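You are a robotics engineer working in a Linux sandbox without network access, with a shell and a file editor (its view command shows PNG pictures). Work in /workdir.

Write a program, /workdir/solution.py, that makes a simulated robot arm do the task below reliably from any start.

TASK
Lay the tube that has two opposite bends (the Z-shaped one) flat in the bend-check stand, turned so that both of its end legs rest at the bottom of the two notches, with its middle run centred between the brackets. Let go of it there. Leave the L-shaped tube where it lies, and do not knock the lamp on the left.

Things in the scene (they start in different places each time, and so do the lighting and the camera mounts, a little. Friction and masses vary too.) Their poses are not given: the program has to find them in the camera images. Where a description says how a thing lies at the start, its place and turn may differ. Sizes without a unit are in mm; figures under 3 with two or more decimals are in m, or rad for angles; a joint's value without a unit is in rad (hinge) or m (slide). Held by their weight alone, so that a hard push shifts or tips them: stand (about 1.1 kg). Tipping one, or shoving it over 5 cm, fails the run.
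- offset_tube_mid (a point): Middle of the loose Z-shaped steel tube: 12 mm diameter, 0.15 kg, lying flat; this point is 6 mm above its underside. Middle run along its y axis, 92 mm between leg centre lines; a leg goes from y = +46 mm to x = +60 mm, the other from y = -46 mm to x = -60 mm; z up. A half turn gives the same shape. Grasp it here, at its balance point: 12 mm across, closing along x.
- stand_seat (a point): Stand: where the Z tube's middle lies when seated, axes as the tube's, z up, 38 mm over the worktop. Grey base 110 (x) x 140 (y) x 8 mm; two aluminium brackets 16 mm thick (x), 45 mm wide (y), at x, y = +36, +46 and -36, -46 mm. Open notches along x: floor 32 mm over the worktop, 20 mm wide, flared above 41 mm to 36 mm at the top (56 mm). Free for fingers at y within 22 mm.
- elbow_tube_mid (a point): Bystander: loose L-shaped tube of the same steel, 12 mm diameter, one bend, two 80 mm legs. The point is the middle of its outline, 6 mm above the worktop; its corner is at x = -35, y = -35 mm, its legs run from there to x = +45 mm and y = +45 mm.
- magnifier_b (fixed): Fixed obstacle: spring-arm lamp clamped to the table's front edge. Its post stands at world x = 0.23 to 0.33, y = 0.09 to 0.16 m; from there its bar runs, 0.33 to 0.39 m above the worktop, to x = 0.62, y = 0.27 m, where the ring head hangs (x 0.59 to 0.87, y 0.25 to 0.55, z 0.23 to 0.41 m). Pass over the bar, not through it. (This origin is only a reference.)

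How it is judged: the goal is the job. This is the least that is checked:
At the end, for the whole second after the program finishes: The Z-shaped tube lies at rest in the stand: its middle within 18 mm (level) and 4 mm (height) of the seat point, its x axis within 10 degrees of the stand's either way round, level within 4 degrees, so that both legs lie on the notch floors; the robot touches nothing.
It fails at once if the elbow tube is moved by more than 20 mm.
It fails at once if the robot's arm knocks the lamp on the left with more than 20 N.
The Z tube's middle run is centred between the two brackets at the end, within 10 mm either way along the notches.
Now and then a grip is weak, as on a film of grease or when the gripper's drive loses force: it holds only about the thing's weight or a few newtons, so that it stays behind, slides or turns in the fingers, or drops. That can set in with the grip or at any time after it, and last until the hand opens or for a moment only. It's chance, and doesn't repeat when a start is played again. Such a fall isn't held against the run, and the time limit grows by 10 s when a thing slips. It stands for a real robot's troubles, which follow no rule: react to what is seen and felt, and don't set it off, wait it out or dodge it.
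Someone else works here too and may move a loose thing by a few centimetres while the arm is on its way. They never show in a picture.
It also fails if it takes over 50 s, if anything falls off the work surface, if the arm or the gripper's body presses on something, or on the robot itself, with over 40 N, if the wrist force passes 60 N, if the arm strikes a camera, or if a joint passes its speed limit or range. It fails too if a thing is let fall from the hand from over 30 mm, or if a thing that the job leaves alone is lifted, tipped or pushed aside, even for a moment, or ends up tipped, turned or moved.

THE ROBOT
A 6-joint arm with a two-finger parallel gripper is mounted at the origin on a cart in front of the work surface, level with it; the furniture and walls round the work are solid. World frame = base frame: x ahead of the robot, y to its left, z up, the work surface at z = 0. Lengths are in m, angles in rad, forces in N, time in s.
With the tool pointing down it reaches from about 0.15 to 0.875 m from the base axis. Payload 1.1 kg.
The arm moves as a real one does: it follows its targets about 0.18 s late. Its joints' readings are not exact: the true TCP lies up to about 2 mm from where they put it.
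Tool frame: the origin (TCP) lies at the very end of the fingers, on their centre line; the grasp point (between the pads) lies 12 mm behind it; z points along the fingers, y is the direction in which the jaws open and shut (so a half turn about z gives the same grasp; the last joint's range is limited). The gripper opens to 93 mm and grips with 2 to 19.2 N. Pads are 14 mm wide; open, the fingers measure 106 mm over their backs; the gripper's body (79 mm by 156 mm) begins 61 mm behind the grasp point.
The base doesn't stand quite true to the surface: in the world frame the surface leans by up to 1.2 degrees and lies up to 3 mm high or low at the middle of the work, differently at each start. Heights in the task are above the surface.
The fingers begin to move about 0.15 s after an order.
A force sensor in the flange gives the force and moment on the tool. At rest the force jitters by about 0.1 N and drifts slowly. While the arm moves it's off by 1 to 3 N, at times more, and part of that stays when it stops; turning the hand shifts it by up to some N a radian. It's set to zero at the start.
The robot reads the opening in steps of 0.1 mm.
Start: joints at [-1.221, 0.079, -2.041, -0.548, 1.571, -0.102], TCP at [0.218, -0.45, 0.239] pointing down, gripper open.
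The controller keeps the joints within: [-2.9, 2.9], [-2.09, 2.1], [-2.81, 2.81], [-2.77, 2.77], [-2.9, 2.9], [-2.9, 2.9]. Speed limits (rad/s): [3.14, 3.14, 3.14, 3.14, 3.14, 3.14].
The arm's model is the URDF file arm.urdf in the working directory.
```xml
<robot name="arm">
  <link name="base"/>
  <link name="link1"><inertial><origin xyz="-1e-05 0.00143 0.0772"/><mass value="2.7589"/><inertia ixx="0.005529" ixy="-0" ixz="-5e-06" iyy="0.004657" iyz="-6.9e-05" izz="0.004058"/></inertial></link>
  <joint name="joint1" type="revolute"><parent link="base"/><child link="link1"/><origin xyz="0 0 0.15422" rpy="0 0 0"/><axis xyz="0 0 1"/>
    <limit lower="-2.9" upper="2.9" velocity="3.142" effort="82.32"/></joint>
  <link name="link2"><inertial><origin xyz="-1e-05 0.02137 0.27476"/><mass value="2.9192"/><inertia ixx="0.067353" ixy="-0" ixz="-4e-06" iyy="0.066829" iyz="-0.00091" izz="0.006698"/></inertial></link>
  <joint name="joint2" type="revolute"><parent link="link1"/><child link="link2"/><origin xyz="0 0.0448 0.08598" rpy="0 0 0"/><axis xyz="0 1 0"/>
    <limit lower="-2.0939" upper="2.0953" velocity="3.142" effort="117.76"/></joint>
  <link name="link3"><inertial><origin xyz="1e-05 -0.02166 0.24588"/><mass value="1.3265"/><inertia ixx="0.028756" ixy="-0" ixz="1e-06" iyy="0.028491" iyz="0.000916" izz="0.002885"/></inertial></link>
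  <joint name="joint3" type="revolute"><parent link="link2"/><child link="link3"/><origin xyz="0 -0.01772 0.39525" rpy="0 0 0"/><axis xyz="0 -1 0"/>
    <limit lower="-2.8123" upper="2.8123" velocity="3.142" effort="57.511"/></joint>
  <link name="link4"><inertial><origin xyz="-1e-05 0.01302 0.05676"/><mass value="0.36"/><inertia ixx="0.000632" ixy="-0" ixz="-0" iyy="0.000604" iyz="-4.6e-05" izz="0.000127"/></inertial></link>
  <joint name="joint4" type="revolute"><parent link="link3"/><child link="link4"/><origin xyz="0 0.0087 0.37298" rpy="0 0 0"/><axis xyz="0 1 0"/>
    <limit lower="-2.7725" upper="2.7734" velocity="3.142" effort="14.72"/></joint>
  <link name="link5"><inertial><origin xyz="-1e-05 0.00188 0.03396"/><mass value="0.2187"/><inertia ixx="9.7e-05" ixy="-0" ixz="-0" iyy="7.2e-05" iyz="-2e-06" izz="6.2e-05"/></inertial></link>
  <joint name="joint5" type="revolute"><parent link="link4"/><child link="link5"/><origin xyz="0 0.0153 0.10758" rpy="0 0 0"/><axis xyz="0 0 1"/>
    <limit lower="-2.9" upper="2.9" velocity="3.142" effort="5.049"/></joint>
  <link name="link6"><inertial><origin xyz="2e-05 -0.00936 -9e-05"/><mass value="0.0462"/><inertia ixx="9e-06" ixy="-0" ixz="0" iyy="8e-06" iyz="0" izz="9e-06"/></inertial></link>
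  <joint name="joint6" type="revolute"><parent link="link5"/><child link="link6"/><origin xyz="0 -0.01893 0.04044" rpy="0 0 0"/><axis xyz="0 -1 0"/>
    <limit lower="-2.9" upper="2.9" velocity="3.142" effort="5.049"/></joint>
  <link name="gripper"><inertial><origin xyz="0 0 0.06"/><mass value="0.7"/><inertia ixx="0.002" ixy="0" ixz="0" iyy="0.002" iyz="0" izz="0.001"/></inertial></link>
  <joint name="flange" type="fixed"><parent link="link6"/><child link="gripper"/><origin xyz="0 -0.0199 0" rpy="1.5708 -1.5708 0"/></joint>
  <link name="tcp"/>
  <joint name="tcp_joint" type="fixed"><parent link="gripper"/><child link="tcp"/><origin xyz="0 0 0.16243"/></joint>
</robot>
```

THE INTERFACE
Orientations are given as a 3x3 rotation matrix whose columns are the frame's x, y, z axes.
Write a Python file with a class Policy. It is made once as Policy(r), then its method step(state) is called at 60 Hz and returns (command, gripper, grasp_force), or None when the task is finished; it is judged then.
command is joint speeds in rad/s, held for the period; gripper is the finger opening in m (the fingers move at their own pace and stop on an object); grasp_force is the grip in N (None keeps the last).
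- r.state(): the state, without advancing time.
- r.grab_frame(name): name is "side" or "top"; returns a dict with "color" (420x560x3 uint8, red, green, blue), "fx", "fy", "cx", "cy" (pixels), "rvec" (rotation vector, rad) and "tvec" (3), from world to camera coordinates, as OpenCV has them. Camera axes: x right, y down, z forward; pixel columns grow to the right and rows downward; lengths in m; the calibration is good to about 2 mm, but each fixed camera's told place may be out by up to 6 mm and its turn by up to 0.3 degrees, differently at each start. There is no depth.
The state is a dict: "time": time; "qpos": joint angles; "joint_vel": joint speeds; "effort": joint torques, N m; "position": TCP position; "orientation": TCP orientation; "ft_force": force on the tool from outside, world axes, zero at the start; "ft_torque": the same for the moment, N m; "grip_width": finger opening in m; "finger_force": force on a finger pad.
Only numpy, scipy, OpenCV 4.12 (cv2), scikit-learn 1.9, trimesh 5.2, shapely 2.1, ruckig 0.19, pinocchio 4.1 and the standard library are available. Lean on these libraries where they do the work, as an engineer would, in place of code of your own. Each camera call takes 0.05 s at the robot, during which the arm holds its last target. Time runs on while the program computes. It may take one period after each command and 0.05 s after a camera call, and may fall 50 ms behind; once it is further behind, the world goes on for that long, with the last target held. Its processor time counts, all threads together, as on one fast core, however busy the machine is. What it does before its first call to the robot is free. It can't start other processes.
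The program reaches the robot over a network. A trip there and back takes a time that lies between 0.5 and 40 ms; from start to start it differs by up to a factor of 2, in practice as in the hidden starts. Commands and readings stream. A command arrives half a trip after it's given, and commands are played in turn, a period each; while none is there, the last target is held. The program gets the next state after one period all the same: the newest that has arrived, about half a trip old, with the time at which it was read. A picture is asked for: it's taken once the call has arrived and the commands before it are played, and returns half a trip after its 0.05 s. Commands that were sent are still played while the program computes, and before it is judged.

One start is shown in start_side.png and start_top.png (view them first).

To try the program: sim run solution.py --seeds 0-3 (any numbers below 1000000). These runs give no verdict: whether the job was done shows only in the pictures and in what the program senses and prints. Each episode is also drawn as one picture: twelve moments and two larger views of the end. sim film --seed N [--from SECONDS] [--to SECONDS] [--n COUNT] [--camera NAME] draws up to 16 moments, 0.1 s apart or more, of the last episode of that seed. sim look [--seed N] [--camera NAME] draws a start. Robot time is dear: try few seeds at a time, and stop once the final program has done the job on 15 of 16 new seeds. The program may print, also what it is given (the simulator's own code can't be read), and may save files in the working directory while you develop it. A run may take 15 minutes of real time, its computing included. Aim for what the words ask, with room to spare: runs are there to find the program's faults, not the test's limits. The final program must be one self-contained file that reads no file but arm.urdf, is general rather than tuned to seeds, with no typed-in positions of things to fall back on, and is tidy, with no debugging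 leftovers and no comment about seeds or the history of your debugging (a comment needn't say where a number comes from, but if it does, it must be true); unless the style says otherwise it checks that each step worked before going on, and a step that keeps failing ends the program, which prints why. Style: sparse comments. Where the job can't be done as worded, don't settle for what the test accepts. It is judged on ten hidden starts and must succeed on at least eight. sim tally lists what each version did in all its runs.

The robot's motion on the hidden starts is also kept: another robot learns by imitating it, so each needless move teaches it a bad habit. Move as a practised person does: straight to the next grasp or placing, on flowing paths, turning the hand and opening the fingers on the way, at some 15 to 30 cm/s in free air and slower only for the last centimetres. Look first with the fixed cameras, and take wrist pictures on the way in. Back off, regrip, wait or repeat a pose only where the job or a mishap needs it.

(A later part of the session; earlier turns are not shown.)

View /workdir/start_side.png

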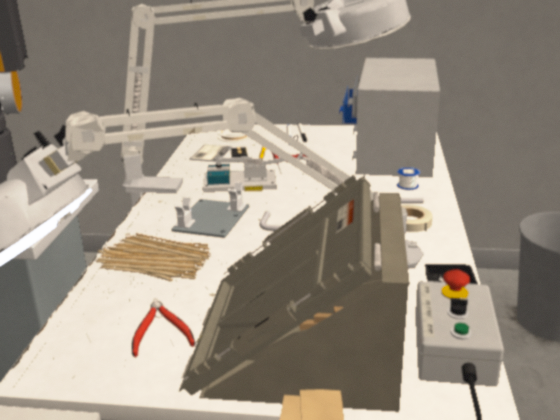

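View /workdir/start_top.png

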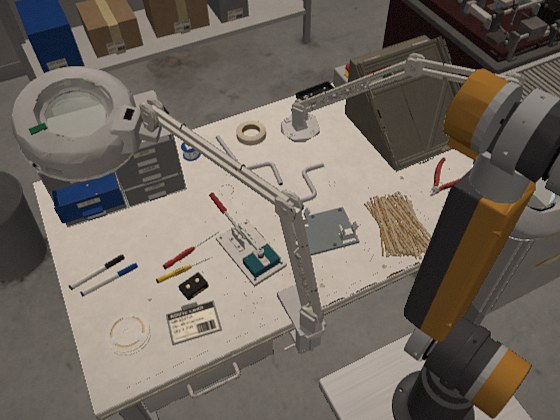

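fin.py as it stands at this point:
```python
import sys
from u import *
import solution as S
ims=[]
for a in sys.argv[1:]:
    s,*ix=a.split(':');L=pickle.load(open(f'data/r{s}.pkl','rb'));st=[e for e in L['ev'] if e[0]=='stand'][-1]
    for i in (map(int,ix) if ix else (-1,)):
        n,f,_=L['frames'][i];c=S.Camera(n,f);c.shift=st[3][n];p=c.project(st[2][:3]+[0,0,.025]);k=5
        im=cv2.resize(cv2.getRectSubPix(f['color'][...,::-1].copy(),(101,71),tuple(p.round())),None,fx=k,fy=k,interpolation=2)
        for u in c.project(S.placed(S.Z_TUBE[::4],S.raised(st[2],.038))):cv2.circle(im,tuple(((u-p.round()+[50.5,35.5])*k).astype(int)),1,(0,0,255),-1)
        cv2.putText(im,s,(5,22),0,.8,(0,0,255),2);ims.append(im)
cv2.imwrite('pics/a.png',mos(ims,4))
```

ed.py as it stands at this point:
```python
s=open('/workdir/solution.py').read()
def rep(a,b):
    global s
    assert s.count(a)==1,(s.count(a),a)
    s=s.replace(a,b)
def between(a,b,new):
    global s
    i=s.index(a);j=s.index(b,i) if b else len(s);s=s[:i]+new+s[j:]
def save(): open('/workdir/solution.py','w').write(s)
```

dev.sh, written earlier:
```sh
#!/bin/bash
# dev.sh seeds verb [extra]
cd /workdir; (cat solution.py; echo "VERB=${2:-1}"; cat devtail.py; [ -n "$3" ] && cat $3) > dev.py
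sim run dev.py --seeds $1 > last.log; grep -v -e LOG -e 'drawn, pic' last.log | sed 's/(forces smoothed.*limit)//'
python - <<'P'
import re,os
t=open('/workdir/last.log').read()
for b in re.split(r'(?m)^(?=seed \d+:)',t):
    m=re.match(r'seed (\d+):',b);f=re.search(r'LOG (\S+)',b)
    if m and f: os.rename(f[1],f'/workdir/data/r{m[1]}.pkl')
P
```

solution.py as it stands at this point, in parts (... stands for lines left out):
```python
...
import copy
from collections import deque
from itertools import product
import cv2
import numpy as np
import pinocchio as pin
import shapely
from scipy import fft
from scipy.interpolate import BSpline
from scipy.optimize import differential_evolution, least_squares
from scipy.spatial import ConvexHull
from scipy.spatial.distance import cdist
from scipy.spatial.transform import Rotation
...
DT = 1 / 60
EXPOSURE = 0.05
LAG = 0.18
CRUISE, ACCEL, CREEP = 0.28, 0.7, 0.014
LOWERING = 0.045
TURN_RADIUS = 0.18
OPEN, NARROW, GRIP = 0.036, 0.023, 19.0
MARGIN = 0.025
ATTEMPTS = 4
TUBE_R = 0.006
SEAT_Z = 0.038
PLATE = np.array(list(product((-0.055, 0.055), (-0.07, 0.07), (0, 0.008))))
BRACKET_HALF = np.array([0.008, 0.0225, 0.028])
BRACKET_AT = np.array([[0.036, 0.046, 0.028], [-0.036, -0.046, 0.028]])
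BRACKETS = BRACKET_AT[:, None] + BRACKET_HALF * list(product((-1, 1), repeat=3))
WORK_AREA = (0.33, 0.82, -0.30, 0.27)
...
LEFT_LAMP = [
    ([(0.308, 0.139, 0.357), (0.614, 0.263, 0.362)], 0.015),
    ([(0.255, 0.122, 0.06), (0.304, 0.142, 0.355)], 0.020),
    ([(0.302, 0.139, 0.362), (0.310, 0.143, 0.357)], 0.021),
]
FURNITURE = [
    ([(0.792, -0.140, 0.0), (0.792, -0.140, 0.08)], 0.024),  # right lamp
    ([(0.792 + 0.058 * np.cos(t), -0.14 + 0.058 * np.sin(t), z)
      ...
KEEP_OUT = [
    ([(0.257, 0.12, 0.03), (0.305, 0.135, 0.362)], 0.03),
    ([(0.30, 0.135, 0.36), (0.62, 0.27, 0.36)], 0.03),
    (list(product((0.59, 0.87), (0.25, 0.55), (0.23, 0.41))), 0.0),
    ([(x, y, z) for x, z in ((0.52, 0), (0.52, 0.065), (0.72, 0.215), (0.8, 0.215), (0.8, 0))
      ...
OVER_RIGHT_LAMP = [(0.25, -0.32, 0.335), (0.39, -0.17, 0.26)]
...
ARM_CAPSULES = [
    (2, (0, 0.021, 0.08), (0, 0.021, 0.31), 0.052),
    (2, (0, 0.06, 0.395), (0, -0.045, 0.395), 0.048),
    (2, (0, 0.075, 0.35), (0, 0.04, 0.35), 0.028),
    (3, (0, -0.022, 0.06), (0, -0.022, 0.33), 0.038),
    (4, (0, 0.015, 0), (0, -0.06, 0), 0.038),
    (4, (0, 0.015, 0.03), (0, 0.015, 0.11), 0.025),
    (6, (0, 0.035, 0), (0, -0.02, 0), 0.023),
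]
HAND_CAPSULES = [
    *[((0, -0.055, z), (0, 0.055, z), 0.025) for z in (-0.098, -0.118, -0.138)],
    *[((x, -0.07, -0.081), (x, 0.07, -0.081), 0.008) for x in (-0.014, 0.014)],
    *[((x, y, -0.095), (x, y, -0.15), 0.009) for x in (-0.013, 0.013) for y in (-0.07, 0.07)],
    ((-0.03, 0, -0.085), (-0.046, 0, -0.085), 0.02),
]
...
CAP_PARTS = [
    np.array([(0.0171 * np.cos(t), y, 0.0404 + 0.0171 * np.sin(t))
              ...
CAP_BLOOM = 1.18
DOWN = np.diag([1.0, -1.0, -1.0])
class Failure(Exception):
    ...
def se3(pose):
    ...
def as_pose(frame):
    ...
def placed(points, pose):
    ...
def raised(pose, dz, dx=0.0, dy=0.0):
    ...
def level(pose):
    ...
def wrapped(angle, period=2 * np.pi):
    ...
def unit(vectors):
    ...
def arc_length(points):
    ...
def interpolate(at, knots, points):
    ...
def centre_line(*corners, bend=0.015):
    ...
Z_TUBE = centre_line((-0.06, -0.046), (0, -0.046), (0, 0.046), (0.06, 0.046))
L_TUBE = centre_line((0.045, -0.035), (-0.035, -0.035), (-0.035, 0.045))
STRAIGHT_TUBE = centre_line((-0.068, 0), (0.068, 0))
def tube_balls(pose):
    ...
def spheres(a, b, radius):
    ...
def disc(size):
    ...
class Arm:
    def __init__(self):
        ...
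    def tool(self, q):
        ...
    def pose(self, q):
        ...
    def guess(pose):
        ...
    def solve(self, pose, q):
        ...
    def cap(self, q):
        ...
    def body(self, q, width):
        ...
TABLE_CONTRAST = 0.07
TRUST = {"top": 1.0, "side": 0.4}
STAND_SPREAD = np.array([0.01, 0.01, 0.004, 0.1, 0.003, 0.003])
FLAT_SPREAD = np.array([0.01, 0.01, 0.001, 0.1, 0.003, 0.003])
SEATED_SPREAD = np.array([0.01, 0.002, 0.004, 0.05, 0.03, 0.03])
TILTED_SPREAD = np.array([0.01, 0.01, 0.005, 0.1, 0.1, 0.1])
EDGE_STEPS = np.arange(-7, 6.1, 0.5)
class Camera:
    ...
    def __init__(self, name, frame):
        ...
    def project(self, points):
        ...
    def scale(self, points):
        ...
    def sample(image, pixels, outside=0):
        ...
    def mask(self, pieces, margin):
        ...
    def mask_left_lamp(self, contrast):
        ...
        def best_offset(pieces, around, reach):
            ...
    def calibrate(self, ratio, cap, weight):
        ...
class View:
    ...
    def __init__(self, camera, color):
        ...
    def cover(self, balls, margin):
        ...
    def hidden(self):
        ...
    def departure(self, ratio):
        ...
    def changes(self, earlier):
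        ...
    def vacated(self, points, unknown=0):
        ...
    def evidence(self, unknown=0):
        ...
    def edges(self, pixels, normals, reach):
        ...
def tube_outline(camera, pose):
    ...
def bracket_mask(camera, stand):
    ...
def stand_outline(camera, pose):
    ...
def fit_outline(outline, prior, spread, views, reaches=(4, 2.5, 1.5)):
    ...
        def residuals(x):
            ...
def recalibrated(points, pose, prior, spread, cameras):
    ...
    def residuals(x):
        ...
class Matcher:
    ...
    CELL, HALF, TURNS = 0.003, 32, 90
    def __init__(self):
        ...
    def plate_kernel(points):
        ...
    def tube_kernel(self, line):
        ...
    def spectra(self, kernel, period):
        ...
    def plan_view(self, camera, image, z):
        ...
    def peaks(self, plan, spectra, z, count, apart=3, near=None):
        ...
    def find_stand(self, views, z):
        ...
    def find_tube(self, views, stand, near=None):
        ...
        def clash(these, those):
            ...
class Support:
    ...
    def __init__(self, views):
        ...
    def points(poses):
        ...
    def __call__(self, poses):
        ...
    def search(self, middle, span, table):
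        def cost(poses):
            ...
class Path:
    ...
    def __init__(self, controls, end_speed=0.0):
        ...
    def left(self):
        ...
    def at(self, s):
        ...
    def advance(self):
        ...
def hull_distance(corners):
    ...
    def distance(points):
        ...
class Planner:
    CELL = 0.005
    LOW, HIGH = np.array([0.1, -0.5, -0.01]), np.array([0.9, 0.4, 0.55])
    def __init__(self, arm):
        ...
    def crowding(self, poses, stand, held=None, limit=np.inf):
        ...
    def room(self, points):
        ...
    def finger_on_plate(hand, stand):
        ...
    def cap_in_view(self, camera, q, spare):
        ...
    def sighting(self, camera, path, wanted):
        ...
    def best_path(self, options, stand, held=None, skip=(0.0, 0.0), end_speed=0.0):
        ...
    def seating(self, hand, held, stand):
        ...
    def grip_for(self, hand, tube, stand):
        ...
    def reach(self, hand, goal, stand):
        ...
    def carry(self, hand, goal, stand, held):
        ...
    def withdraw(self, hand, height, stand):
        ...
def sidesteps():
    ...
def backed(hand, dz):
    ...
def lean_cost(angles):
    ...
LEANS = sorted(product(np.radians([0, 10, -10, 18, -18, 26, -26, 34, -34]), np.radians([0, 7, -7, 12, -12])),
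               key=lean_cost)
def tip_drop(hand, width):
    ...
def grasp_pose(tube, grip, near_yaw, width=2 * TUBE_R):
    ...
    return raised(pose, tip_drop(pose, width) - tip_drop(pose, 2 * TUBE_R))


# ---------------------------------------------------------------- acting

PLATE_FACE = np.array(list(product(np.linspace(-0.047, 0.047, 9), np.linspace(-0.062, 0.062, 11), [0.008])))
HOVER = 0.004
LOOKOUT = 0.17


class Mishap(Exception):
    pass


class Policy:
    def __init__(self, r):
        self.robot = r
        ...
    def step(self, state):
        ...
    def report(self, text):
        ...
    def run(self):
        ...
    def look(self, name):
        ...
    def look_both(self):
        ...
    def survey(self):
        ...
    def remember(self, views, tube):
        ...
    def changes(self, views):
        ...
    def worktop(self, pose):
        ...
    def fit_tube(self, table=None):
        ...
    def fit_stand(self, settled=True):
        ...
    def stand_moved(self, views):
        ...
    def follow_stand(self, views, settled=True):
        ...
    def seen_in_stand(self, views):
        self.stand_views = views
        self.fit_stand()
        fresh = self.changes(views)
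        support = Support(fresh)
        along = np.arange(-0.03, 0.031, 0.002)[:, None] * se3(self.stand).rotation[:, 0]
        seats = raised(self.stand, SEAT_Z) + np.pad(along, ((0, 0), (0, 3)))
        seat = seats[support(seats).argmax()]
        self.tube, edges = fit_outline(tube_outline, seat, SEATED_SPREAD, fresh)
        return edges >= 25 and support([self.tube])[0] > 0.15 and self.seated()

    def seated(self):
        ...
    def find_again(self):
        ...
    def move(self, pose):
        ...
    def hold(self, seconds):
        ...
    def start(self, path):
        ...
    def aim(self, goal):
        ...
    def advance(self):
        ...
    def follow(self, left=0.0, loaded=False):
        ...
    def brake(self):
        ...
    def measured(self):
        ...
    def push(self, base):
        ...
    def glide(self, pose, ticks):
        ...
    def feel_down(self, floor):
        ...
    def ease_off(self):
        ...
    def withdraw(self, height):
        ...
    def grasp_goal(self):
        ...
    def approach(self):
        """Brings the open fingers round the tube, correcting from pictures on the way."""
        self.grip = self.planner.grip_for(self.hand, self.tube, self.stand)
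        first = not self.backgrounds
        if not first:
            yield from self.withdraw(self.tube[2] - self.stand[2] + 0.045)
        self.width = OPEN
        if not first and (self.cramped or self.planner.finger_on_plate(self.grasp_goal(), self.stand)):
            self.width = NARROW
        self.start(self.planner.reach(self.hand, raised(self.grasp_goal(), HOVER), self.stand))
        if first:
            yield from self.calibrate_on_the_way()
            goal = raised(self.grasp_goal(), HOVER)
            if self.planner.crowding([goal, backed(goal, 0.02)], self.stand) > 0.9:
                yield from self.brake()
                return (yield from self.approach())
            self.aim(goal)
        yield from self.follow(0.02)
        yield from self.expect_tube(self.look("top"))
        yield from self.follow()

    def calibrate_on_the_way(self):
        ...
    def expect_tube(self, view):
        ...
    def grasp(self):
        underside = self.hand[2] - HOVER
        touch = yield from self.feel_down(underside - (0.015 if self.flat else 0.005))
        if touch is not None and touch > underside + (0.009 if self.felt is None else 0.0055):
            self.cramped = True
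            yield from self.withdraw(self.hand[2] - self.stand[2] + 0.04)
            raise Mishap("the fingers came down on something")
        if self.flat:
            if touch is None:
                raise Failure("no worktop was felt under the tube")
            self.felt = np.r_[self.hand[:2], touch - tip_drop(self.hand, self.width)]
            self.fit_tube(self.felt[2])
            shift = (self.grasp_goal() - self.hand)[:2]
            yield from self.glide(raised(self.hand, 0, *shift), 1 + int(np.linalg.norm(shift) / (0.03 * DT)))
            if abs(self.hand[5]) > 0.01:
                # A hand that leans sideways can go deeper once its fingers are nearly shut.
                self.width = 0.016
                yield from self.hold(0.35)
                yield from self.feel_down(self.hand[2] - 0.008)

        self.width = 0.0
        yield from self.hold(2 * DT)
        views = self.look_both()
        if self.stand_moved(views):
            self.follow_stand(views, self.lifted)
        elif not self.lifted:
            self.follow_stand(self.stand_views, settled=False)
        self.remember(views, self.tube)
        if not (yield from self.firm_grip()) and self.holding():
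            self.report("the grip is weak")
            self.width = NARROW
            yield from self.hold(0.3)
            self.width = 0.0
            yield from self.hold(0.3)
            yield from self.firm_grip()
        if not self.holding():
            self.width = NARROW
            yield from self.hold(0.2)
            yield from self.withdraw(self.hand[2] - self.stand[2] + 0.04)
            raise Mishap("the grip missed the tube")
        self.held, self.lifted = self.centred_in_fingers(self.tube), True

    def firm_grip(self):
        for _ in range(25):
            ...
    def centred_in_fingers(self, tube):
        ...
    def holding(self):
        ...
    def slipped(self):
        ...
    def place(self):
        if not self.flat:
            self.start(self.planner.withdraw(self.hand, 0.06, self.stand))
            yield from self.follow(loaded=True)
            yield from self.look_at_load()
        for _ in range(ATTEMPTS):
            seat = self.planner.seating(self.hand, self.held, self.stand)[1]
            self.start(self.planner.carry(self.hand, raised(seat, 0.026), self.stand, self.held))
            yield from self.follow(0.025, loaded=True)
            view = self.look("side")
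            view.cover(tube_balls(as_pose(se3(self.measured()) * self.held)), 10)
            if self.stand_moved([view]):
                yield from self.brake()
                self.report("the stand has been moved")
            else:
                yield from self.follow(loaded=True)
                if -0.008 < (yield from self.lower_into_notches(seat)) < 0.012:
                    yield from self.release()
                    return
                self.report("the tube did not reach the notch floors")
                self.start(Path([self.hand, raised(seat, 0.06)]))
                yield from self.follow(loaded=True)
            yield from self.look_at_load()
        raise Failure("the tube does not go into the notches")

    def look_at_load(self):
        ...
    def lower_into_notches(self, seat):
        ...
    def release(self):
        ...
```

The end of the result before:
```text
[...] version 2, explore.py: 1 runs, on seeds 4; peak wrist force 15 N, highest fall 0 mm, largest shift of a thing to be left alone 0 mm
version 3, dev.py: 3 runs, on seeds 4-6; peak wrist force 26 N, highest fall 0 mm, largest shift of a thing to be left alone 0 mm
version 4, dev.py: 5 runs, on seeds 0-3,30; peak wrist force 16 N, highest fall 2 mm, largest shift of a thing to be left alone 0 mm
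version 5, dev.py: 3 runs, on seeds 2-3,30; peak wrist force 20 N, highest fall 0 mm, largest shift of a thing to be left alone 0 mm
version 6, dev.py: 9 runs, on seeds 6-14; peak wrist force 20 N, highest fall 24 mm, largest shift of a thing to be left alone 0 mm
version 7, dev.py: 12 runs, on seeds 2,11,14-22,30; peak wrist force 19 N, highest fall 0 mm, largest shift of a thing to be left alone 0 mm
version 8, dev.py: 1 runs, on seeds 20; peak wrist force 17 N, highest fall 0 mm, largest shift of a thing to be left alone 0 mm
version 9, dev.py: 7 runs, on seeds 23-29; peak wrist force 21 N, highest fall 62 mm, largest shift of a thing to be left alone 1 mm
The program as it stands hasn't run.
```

```bash
cd /workdir && sed -n 1185,1230p solution.py; python -m pyflakes solution.py 2>&1 | head; awk 'length>120' solution.py
```

```text

    def look_at_load(self):
        """Measures the stand, and the tube in the fingers, afresh."""
        yield from self.hold(0.25)
        views = self.look_both()
        self.follow_stand(views)
        expected = as_pose(se3(self.measured()) * self.held)
        fresh = self.changes(views)
        rough = Support(fresh).search(expected, (0.008, 0.008, 0.008, 0.25, 0.5, 0.5), self.stand[2])
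        tube, edges = fit_outline(tube_outline, rough, TILTED_SPREAD, fresh)
        if edges >= 25:
            self.held = self.centred_in_fingers(tube)
        self.remember(views, tube)

    def lower_into_notches(self, seat):
        """Lowers until the legs bear, giving way to the flares; returns the height left."""
        base = np.median(self.forces, axis=0)
        across = se3(self.stand).rotation[:, 1]
        while self.hand[2] > seat[2] - 0.014:
            if not self.holding():
                raise self.slipped()
            push = self.push(base)
            if push[2] > 4:
                break
            side = push @ across
            give = np.clip(0.008 * (side - np.clip(side, -1.5, 1.5)), -0.02, 0.02) * across * DT
            speed = np.interp(self.hand[2] - seat[2], (0.001, 0.012), (CREEP, LOWERING))
            yield self.move(raised(self.hand, -speed * DT, *give[:2]))
        return (yield from self.ease_off()) - seat[2]

    def release(self):
        self.width = OPEN
        for _ in range(60):
            if self.state["grip_width"] > 0.0135:
                return
            yield from self.hold(DT)
        raise Failure("the fingers do not open")
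```

```bash
cd /workdir && sed -i 's/support(\[self.tube\])\[0\] > 0.15 and/support([self.tube])[0] > 0.45 and/' solution.py && sed 's/^SHARES=.*/SHARES=[0.0]/' inj1.py > inj0.py && ./dev.sh 29 0 inj1.py; ./dev.sh 23 0 inj1.py; ./dev.sh 32 0 inj0.py
```

```text
seed 29: ran (13.99 s, 0.33 s of it while the program computed)
  peaks : {'wrist_N': 20.18, 'joint_speed': 0.25}
  printed:
    inject at 0.5
    5.9 s: the tube slipped from the fingers
    final [ 0.0759 -0.0683  0.005   2.8466  0.      0.0002] False
    above -0.0013 [0. 0.]
    final [ 0.0018  0.0003  0.0388 -0.0071 -0.0481  0.001 ] True
    12.5 s: the tube lies in the stand
1 run
seed 23: ran (13.87 s, 0.42 s of it while the program computed)
  peaks : {'wrist_N': 10.75, 'joint_speed': 0.24}; upsets: ['offset_tube was moved 27 mm at 2.4 s']
  printed:
    3.4 s: the tube has been moved
    final [ 0.15   -0.0222  0.006   0.2435  0.0001  0.0001] False
    inject at 0.0
    5.7 s: the tube slipped from the fingers
    final [ 0.1487 -0.0092  0.0087  0.2792  0.      0.0001] False
    above 0.0020 [-0.      0.0022]
    final [ 0.0013  0.0013  0.0379 -0.0028 -0.0152 -0.0244] True
    12.4 s: the tube lies in the stand
1 run
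seed 32: ran (13.02 s, 0.28 s of it while the program computed)
  peaks : {'wrist_N': 18.9, 'joint_speed': 0.37}
  printed:
    inject at 0.0
    4.8 s: the tube slipped from the fingers
    final [-0.1943  0.0417  0.0072 -2.1829  0.0002 -0.0002] False
    above 0.0025 [0. 0.]
    final [-0.0002 -0.001   0.0364 -0.0112  0.0011  0.0129] True
    11.6 s: the tube lies in the stand
1 run
```

```bash
cd /workdir && grep -n "0.45 and" solution.py; sed 's/^SHARES=.*/SHARES=[0.7]/' inj1.py > inj7.py; OMP_NUM_THREADS=1 python fin.py 29 23 32; sim tally | tail -4
```

View /workdir/pics/a.png

```text
936:        return edges >= 25 and support([self.tube])[0] > 0.45 and self.seated()
version 9, dev.py: 7 runs, on seeds 23-29; peak wrist force 21 N, highest fall 62 mm, largest shift of a thing to be left alone 1 mm
version 10, dev.py: 2 runs, on seeds 23,29; peak wrist force 20 N, highest fall 52 mm, largest shift of a thing to be left alone 0 mm
version 11, dev.py: 1 runs, on seeds 32; peak wrist force 19 N, highest fall 0 mm, largest shift of a thing to be left alone 0 mm
The program as it stands hasn't run.
```

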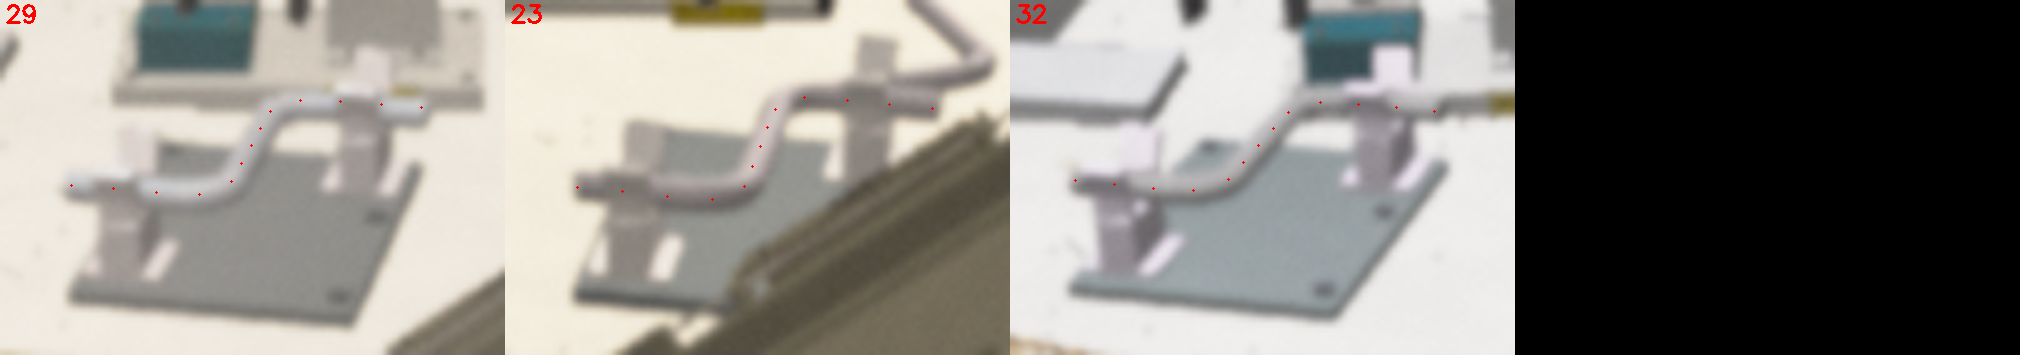

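```bash
cd /workdir && sed 's/^SHARES=.*/SHARES=[0.62]/' inj1.py > inj7.py; ./dev.sh 23 0 inj7.py;  sed 's/^SHARES=.*/SHARES=[0.75]/' inj1.py > inj7.py; ./dev.sh 33 0 inj7.py; OMP_NUM_THREADS=1 python fin.py 23 33
```

View /workdir/pics/a.png

```text
seed 23: stopped at 15.22 s: the arm or the gripper's body pressed on something with over 40 N (arm wrist2 on magnifier_c16) (15.22 s, 1.27 s of it while the program computed)
  peaks : {'wrist_N': 10.98, 'joint_speed': 0.64}; upsets: ['offset_tube was moved 27 mm at 2.5 s']
  printed:
    3.5 s: the tube has been moved
    final [ 0.15   -0.022   0.006   0.2452  0.0001  0.0001] False
    inject at 0.62
    6.9 s: the tube slipped from the fingers
    final [ 0.0546 -0.0175  0.0619 -0.1639  0.7053  0.7494] False
    above 0.0094 [0. 0.]
1 run
seed 33: ran (20.27 s, 1.19 s of it while the program computed)
  peaks : {'wrist_N': 12.65, 'joint_speed': 0.59}; upsets: ['offset_tube was moved 18 mm at 3.4 s']
  printed:
    4.2 s: the tube has been moved
    final [-0.1775 -0.2394  0.0059 -1.0329 -0.0001  0.0002] False
    inject at 0.75
    9.7 s: the tube slipped from the fingers
    final [-0.0701 -0.0553  0.0222 -0.7903  0.5445  0.6   ] False
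    above 0.0005 [0. 0.]
    final [-0.0013  0.0002  0.037  -0.0067 -0.0218  0.0054] True
    18.7 s: the tube lies in the stand
1 run
```

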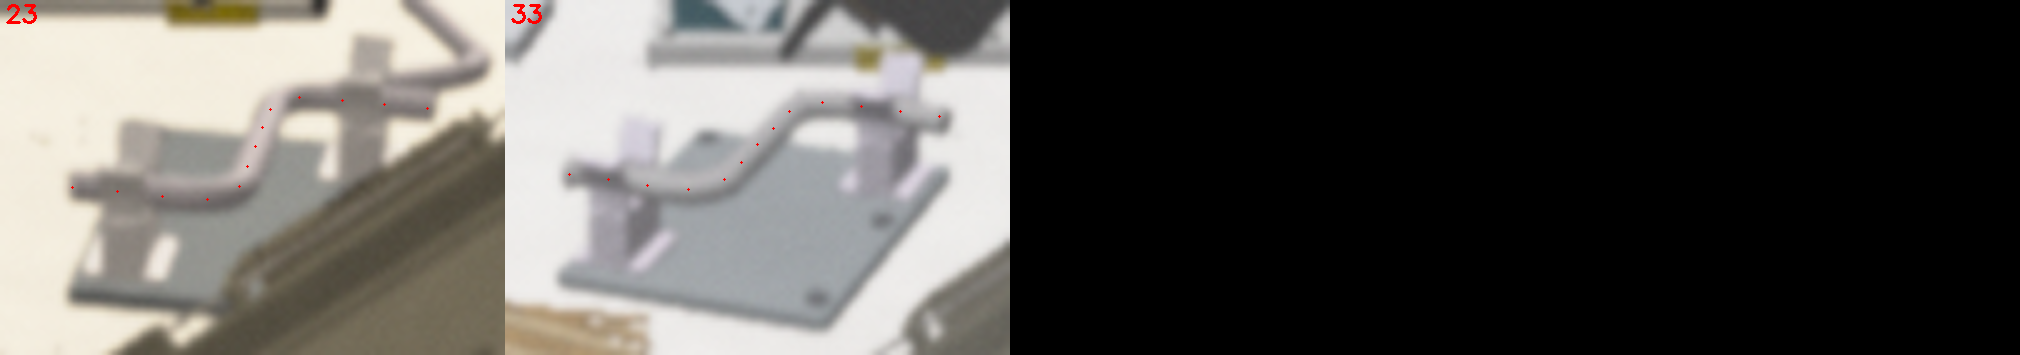

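```bash
cd /workdir && sim film --seed 23 --from 7 --to 15.2 --n 16; ls -t pics | head -3
```

```text
picture: /workdir/pics/part_1_23.png
part_1_23.png
a.png
film_79_33.png
```

View /workdir/pics/part_1_23.png

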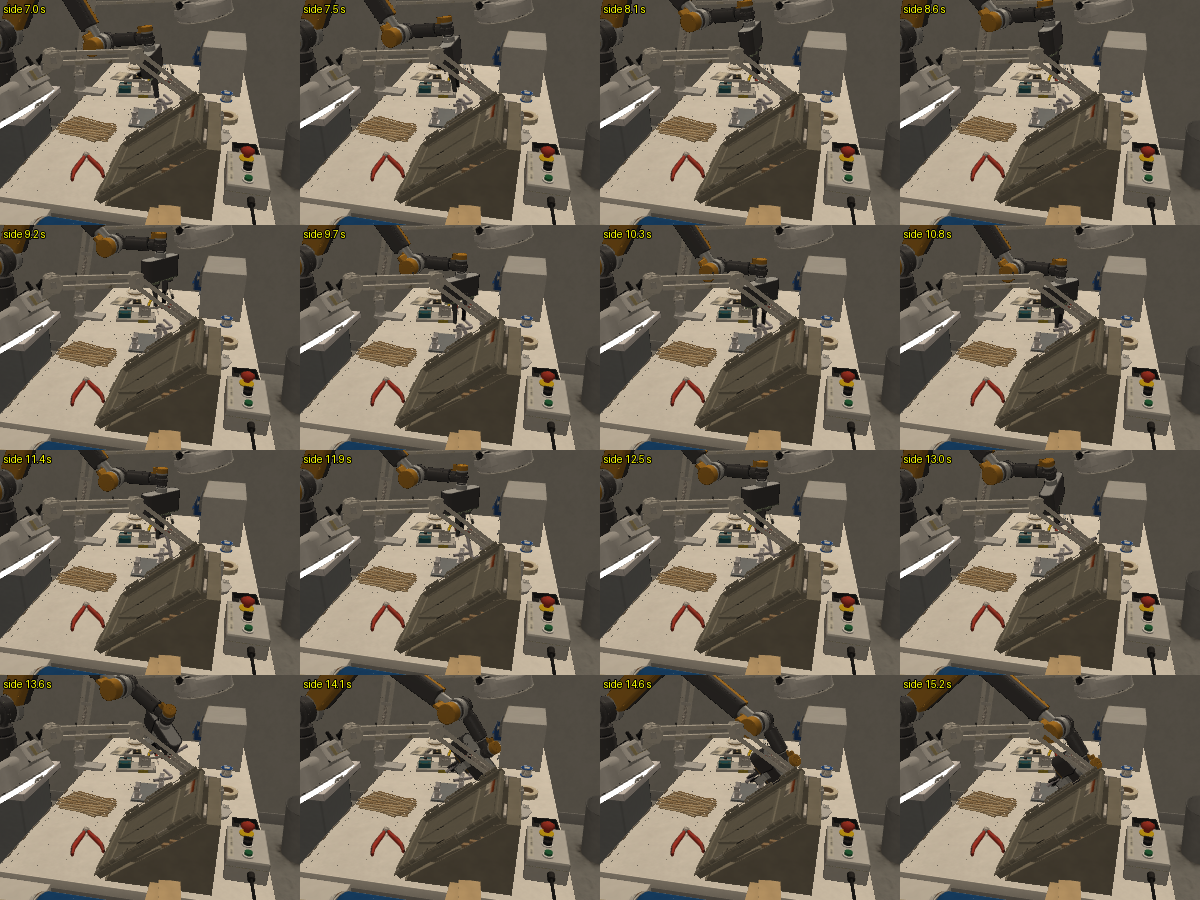

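```bash
cd /workdir && cat > e.py <<'P'
from ed import *
rep('''        self.held, self.lifted = self.centred_in_fingers(self.tube), True
''','''        self.held, self.lifted = self.centred_in_fingers(self.tube), True
        if self.flat:
            self.pickup = self.hand, self.tube
''')
rep('''            seat = self.planner.seating(self.hand, self.held, self.stand)[1]
''','''            crowding, seat = self.planner.seating(self.hand, self.held, self.stand)
            if np.hypot(*seat[4:]) > STEEPEST or (crowding > NO_ROOM and not self.flat):
                yield from self.put_back()
                raise Mishap("the tube sat too askew in the fingers and has been put back")
''')
rep("self.stand) > 0.9:","self.stand) > NO_ROOM:")
rep("LOOKOUT = 0.17\n","LOOKOUT = 0.17\nSTEEPEST = 0.7\nNO_ROOM = 0.9\n")
rep('''    def look_at_load(self):
''','''    def put_back(self):
        """Lowers the tube where it was picked up, so that the worktop levels it in the fingers."""
        hand, tube = self.pickup
        self.start(self.planner.carry(self.hand, raised(hand, 0.075), self.stand, self.held))
        yield from self.follow(loaded=True)
        base = np.median(self.forces, axis=0)
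        while self.hand[2] > hand[2] + HOVER and self.push(base)[2] < 15:
            yield self.move(raised(self.hand, -LOWERING * DT))
        yield from self.hold(LAG)
        yield from self.release()
        self.tube = tube

    def look_at_load(self):
''')
save()
P
python e.py && sed 's/^SHARES=.*/SHARES=[0.62]/' inj1.py > inj7.py; ./dev.sh 23 0 inj7.py; sim film --seed 23 --from 10 --n 16
```

```text
seed 23: ran (17.09 s, 1.05 s of it while the program computed)
  peaks : {'wrist_N': 10.82, 'joint_speed': 0.5}; upsets: ['offset_tube was moved 27 mm at 2.3 s']
  printed:
    3.4 s: the tube has been moved
    final [ 0.1501 -0.0222  0.006   0.2442  0.0001  0.0001] False
    inject at 0.62
    6.7 s: the tube slipped from the fingers
    final [-0.002  -0.0403  0.034  -0.5343 -0.0018  0.6353] False
    above 0.0007 [-0.      0.0018]
    final [ 0.0011  0.0032  0.0373  0.0158 -0.0153 -0.0212] True
    15.5 s: the tube lies in the stand
1 run
picture: /workdir/pics/part_2_23.png
```

```bash
cd /workdir && (sed 's/^SHARES=.*/SHARES=[0.62]/' inj1.py; cat <<'P'
_P3=Policy
class Policy(_P3):
    def place(s):
        global STEEPEST
        STEEPEST=0.7 if s.flat else 0.05
        yield from super().place()
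P
) > inj8.py; ./dev.sh 23 0 inj8.py; sim film --seed 23 --from 11 --n 16 --camera top
```

```text
seed 23: ran (19.87 s, 2.03 s of it while the program computed)
  peaks : {'wrist_N': 10.73, 'joint_speed': 0.5}; upsets: ['offset_tube was moved 27 mm at 2.4 s']
  printed:
    3.4 s: the tube has been moved
    final [ 0.15   -0.0222  0.006   0.2435  0.0001  0.0001] False
    inject at 0.62
    6.8 s: the tube slipped from the fingers
    final [ 0.0714 -0.0135  0.0552  0.0753  0.4873  0.9154] False
    11.4 s: the tube slipped from the fingers
    final [-0.0118  0.0302  0.0359  0.1297  0.3961 -0.1437] False
    16.7 s: the grip missed the tube
    final [ 0.0174  0.0285  0.0369 -1.5446  0.3553 -0.2407] False
    Stopped: the tube is not in the stand after 4 attempts.
1 run
picture: /workdir/pics/part_3_23.png
```

View /workdir/pics/part_3_23.png

```bash
cd /workdir && OMP_NUM_THREADS=1 python - <<'P'
import pickle,numpy as np
np.set_printoptions(precision=3,suppress=True,linewidth=200)
L=pickle.load(open('data/r23.pkl','rb'))
for i,(n,f,s) in enumerate(L['frames']): print(i,n,round(s['time'],2))
for st,h,w in L['steps'][::6]:
    if 9.3<st['time']<11.8: print(round(st['time'],2),h,w,st['grip_width'],round(st['finger_force'],1),np.array(st['ft_force']))
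P
```

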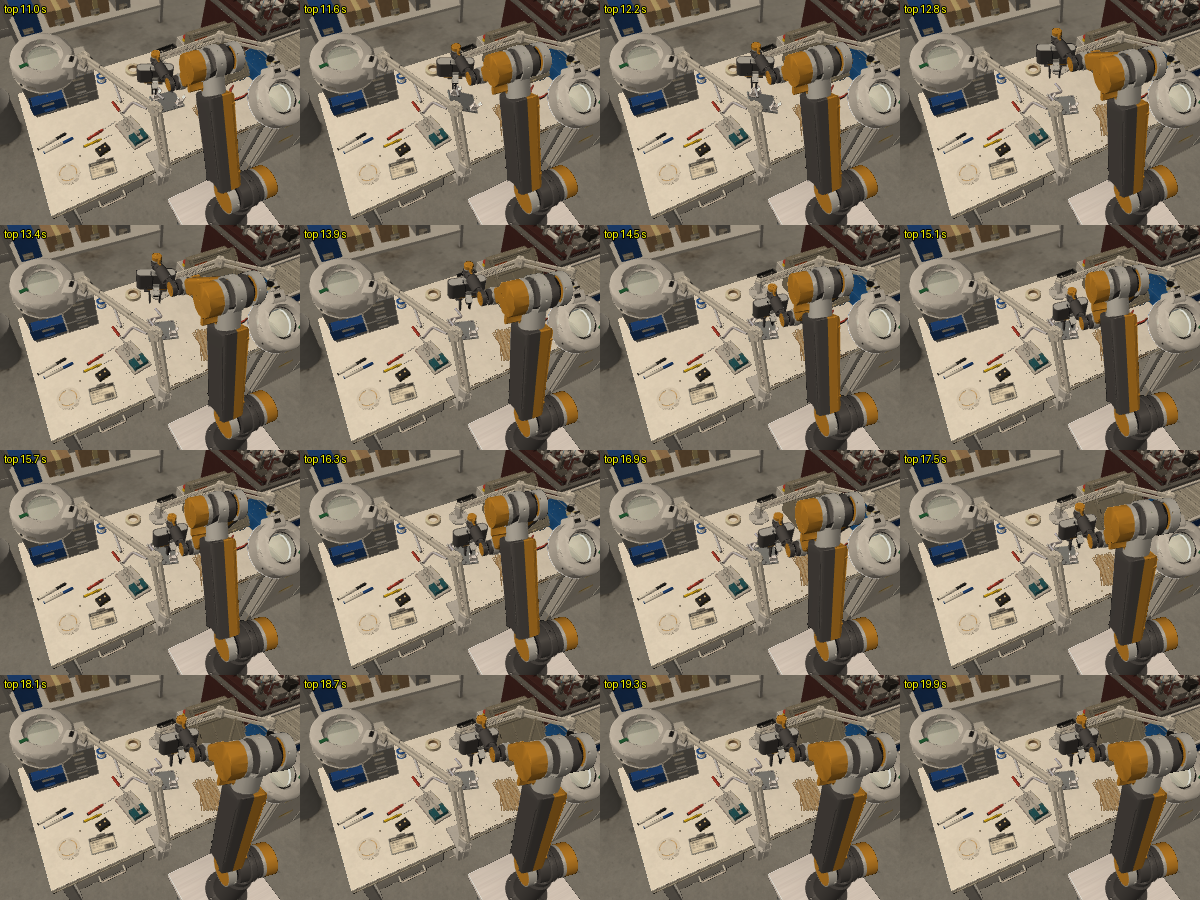

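```text
0 top 0.06
1 side 0.12
2 top 2.94
3 side 3.17
4 top 3.48
5 side 3.53
6 top 4.15
7 top 5.17
8 side 5.22
9 top 6.82
10 side 6.88
11 top 7.84
12 side 7.9
13 top 9.17
14 top 10.35
15 side 10.41
16 top 11.45
17 side 11.51
18 top 11.82
19 side 11.89
20 top 12.84
21 side 12.9
22 top 14.25
23 top 15.43
24 side 15.48
25 top 16.77
26 side 16.83
27 top 17.98
28 side 18.03
9.38 [ 0.595 -0.006  0.06  -0.418  0.     0.   ] 0.036 0.036000000000000004 0.0 [-1.321  2.545  0.957]
9.48 [ 0.595 -0.006  0.057 -0.418  0.     0.   ] 0.036 0.036000000000000004 0.0 [-2.194  2.535  0.201]
9.58 [ 0.595 -0.006  0.055 -0.418  0.     0.   ] 0.036 0.036000000000000004 0.0 [-1.982  2.486  0.593]
9.68 [ 0.595 -0.006  0.054 -0.418  0.     0.   ] 0.036 0.036000000000000004 0.0 [-2.234  2.849 -0.071]
9.78 [ 0.595 -0.006  0.053 -0.418  0.     0.   ] 0.036 0.036000000000000004 0.0 [-1.836  2.944  0.573]
9.88 [ 0.595 -0.006  0.051 -0.418  0.     0.   ] 0.036 0.036000000000000004 0.0 [-2.104  2.796  0.311]
9.98 [ 0.595 -0.006  0.05  -0.418  0.     0.   ] 0.036 0.036000000000000004 0.0 [-2.094  2.96  -0.166]
10.08 [ 0.595 -0.006  0.048 -0.418  0.     0.   ] 0.036 0.036000000000000004 0.0 [-1.184  3.189 -0.03 ]
10.18 [ 0.595 -0.006  0.047 -0.418  0.     0.   ] 0.036 0.036000000000000004 0.0 [-1.312  3.038  0.935]
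10.28 [ 0.595 -0.006  0.046 -0.418  0.     0.   ] 0.0 0.036000000000000004 0.0 [-1.475  2.661  0.121]
10.51 [ 0.595 -0.006  0.046 -0.418  0.     0.   ] 0.0 0.0177 3.3 [-0.412  9.885  0.824]
10.61 [ 0.595 -0.006  0.049 -0.418  0.     0.   ] 0.0 0.011300000000000001 15.3 [-2.433  0.271  0.105]
10.71 [ 0.595 -0.006  0.059 -0.418  0.     0.   ] 0.0 0.011300000000000001 15.2 [-1.134 -0.085  0.27 ]
10.81 [ 0.595 -0.006  0.076 -0.418  0.     0.   ] 0.0 0.0111 15.8 [-1.106  2.08  -7.887]
10.91 [ 0.595 -0.006  0.091 -0.418  0.     0.   ] 0.0 0.010400000000000001 15.5 [-1.973  1.297 -8.468]
11.01 [ 0.595 -0.006  0.102 -0.418  0.     0.   ] 0.0 0.009300000000000001 15.3 [-1.564  2.183 -7.093]
11.11 [ 0.595 -0.006  0.106 -0.418  0.     0.   ] 0.0 0.008400000000000001 15.9 [-1.769  1.934 -8.179]
11.21 [ 0.595 -0.006  0.106 -0.418  0.     0.   ] 0.0 0.007500000000000001 16.7 [-0.801  2.685 -6.808]
11.31 [ 0.595 -0.006  0.106 -0.418  0.     0.   ] 0.0 0.0064 17.1 [-1.727  2.625 -7.278]
```

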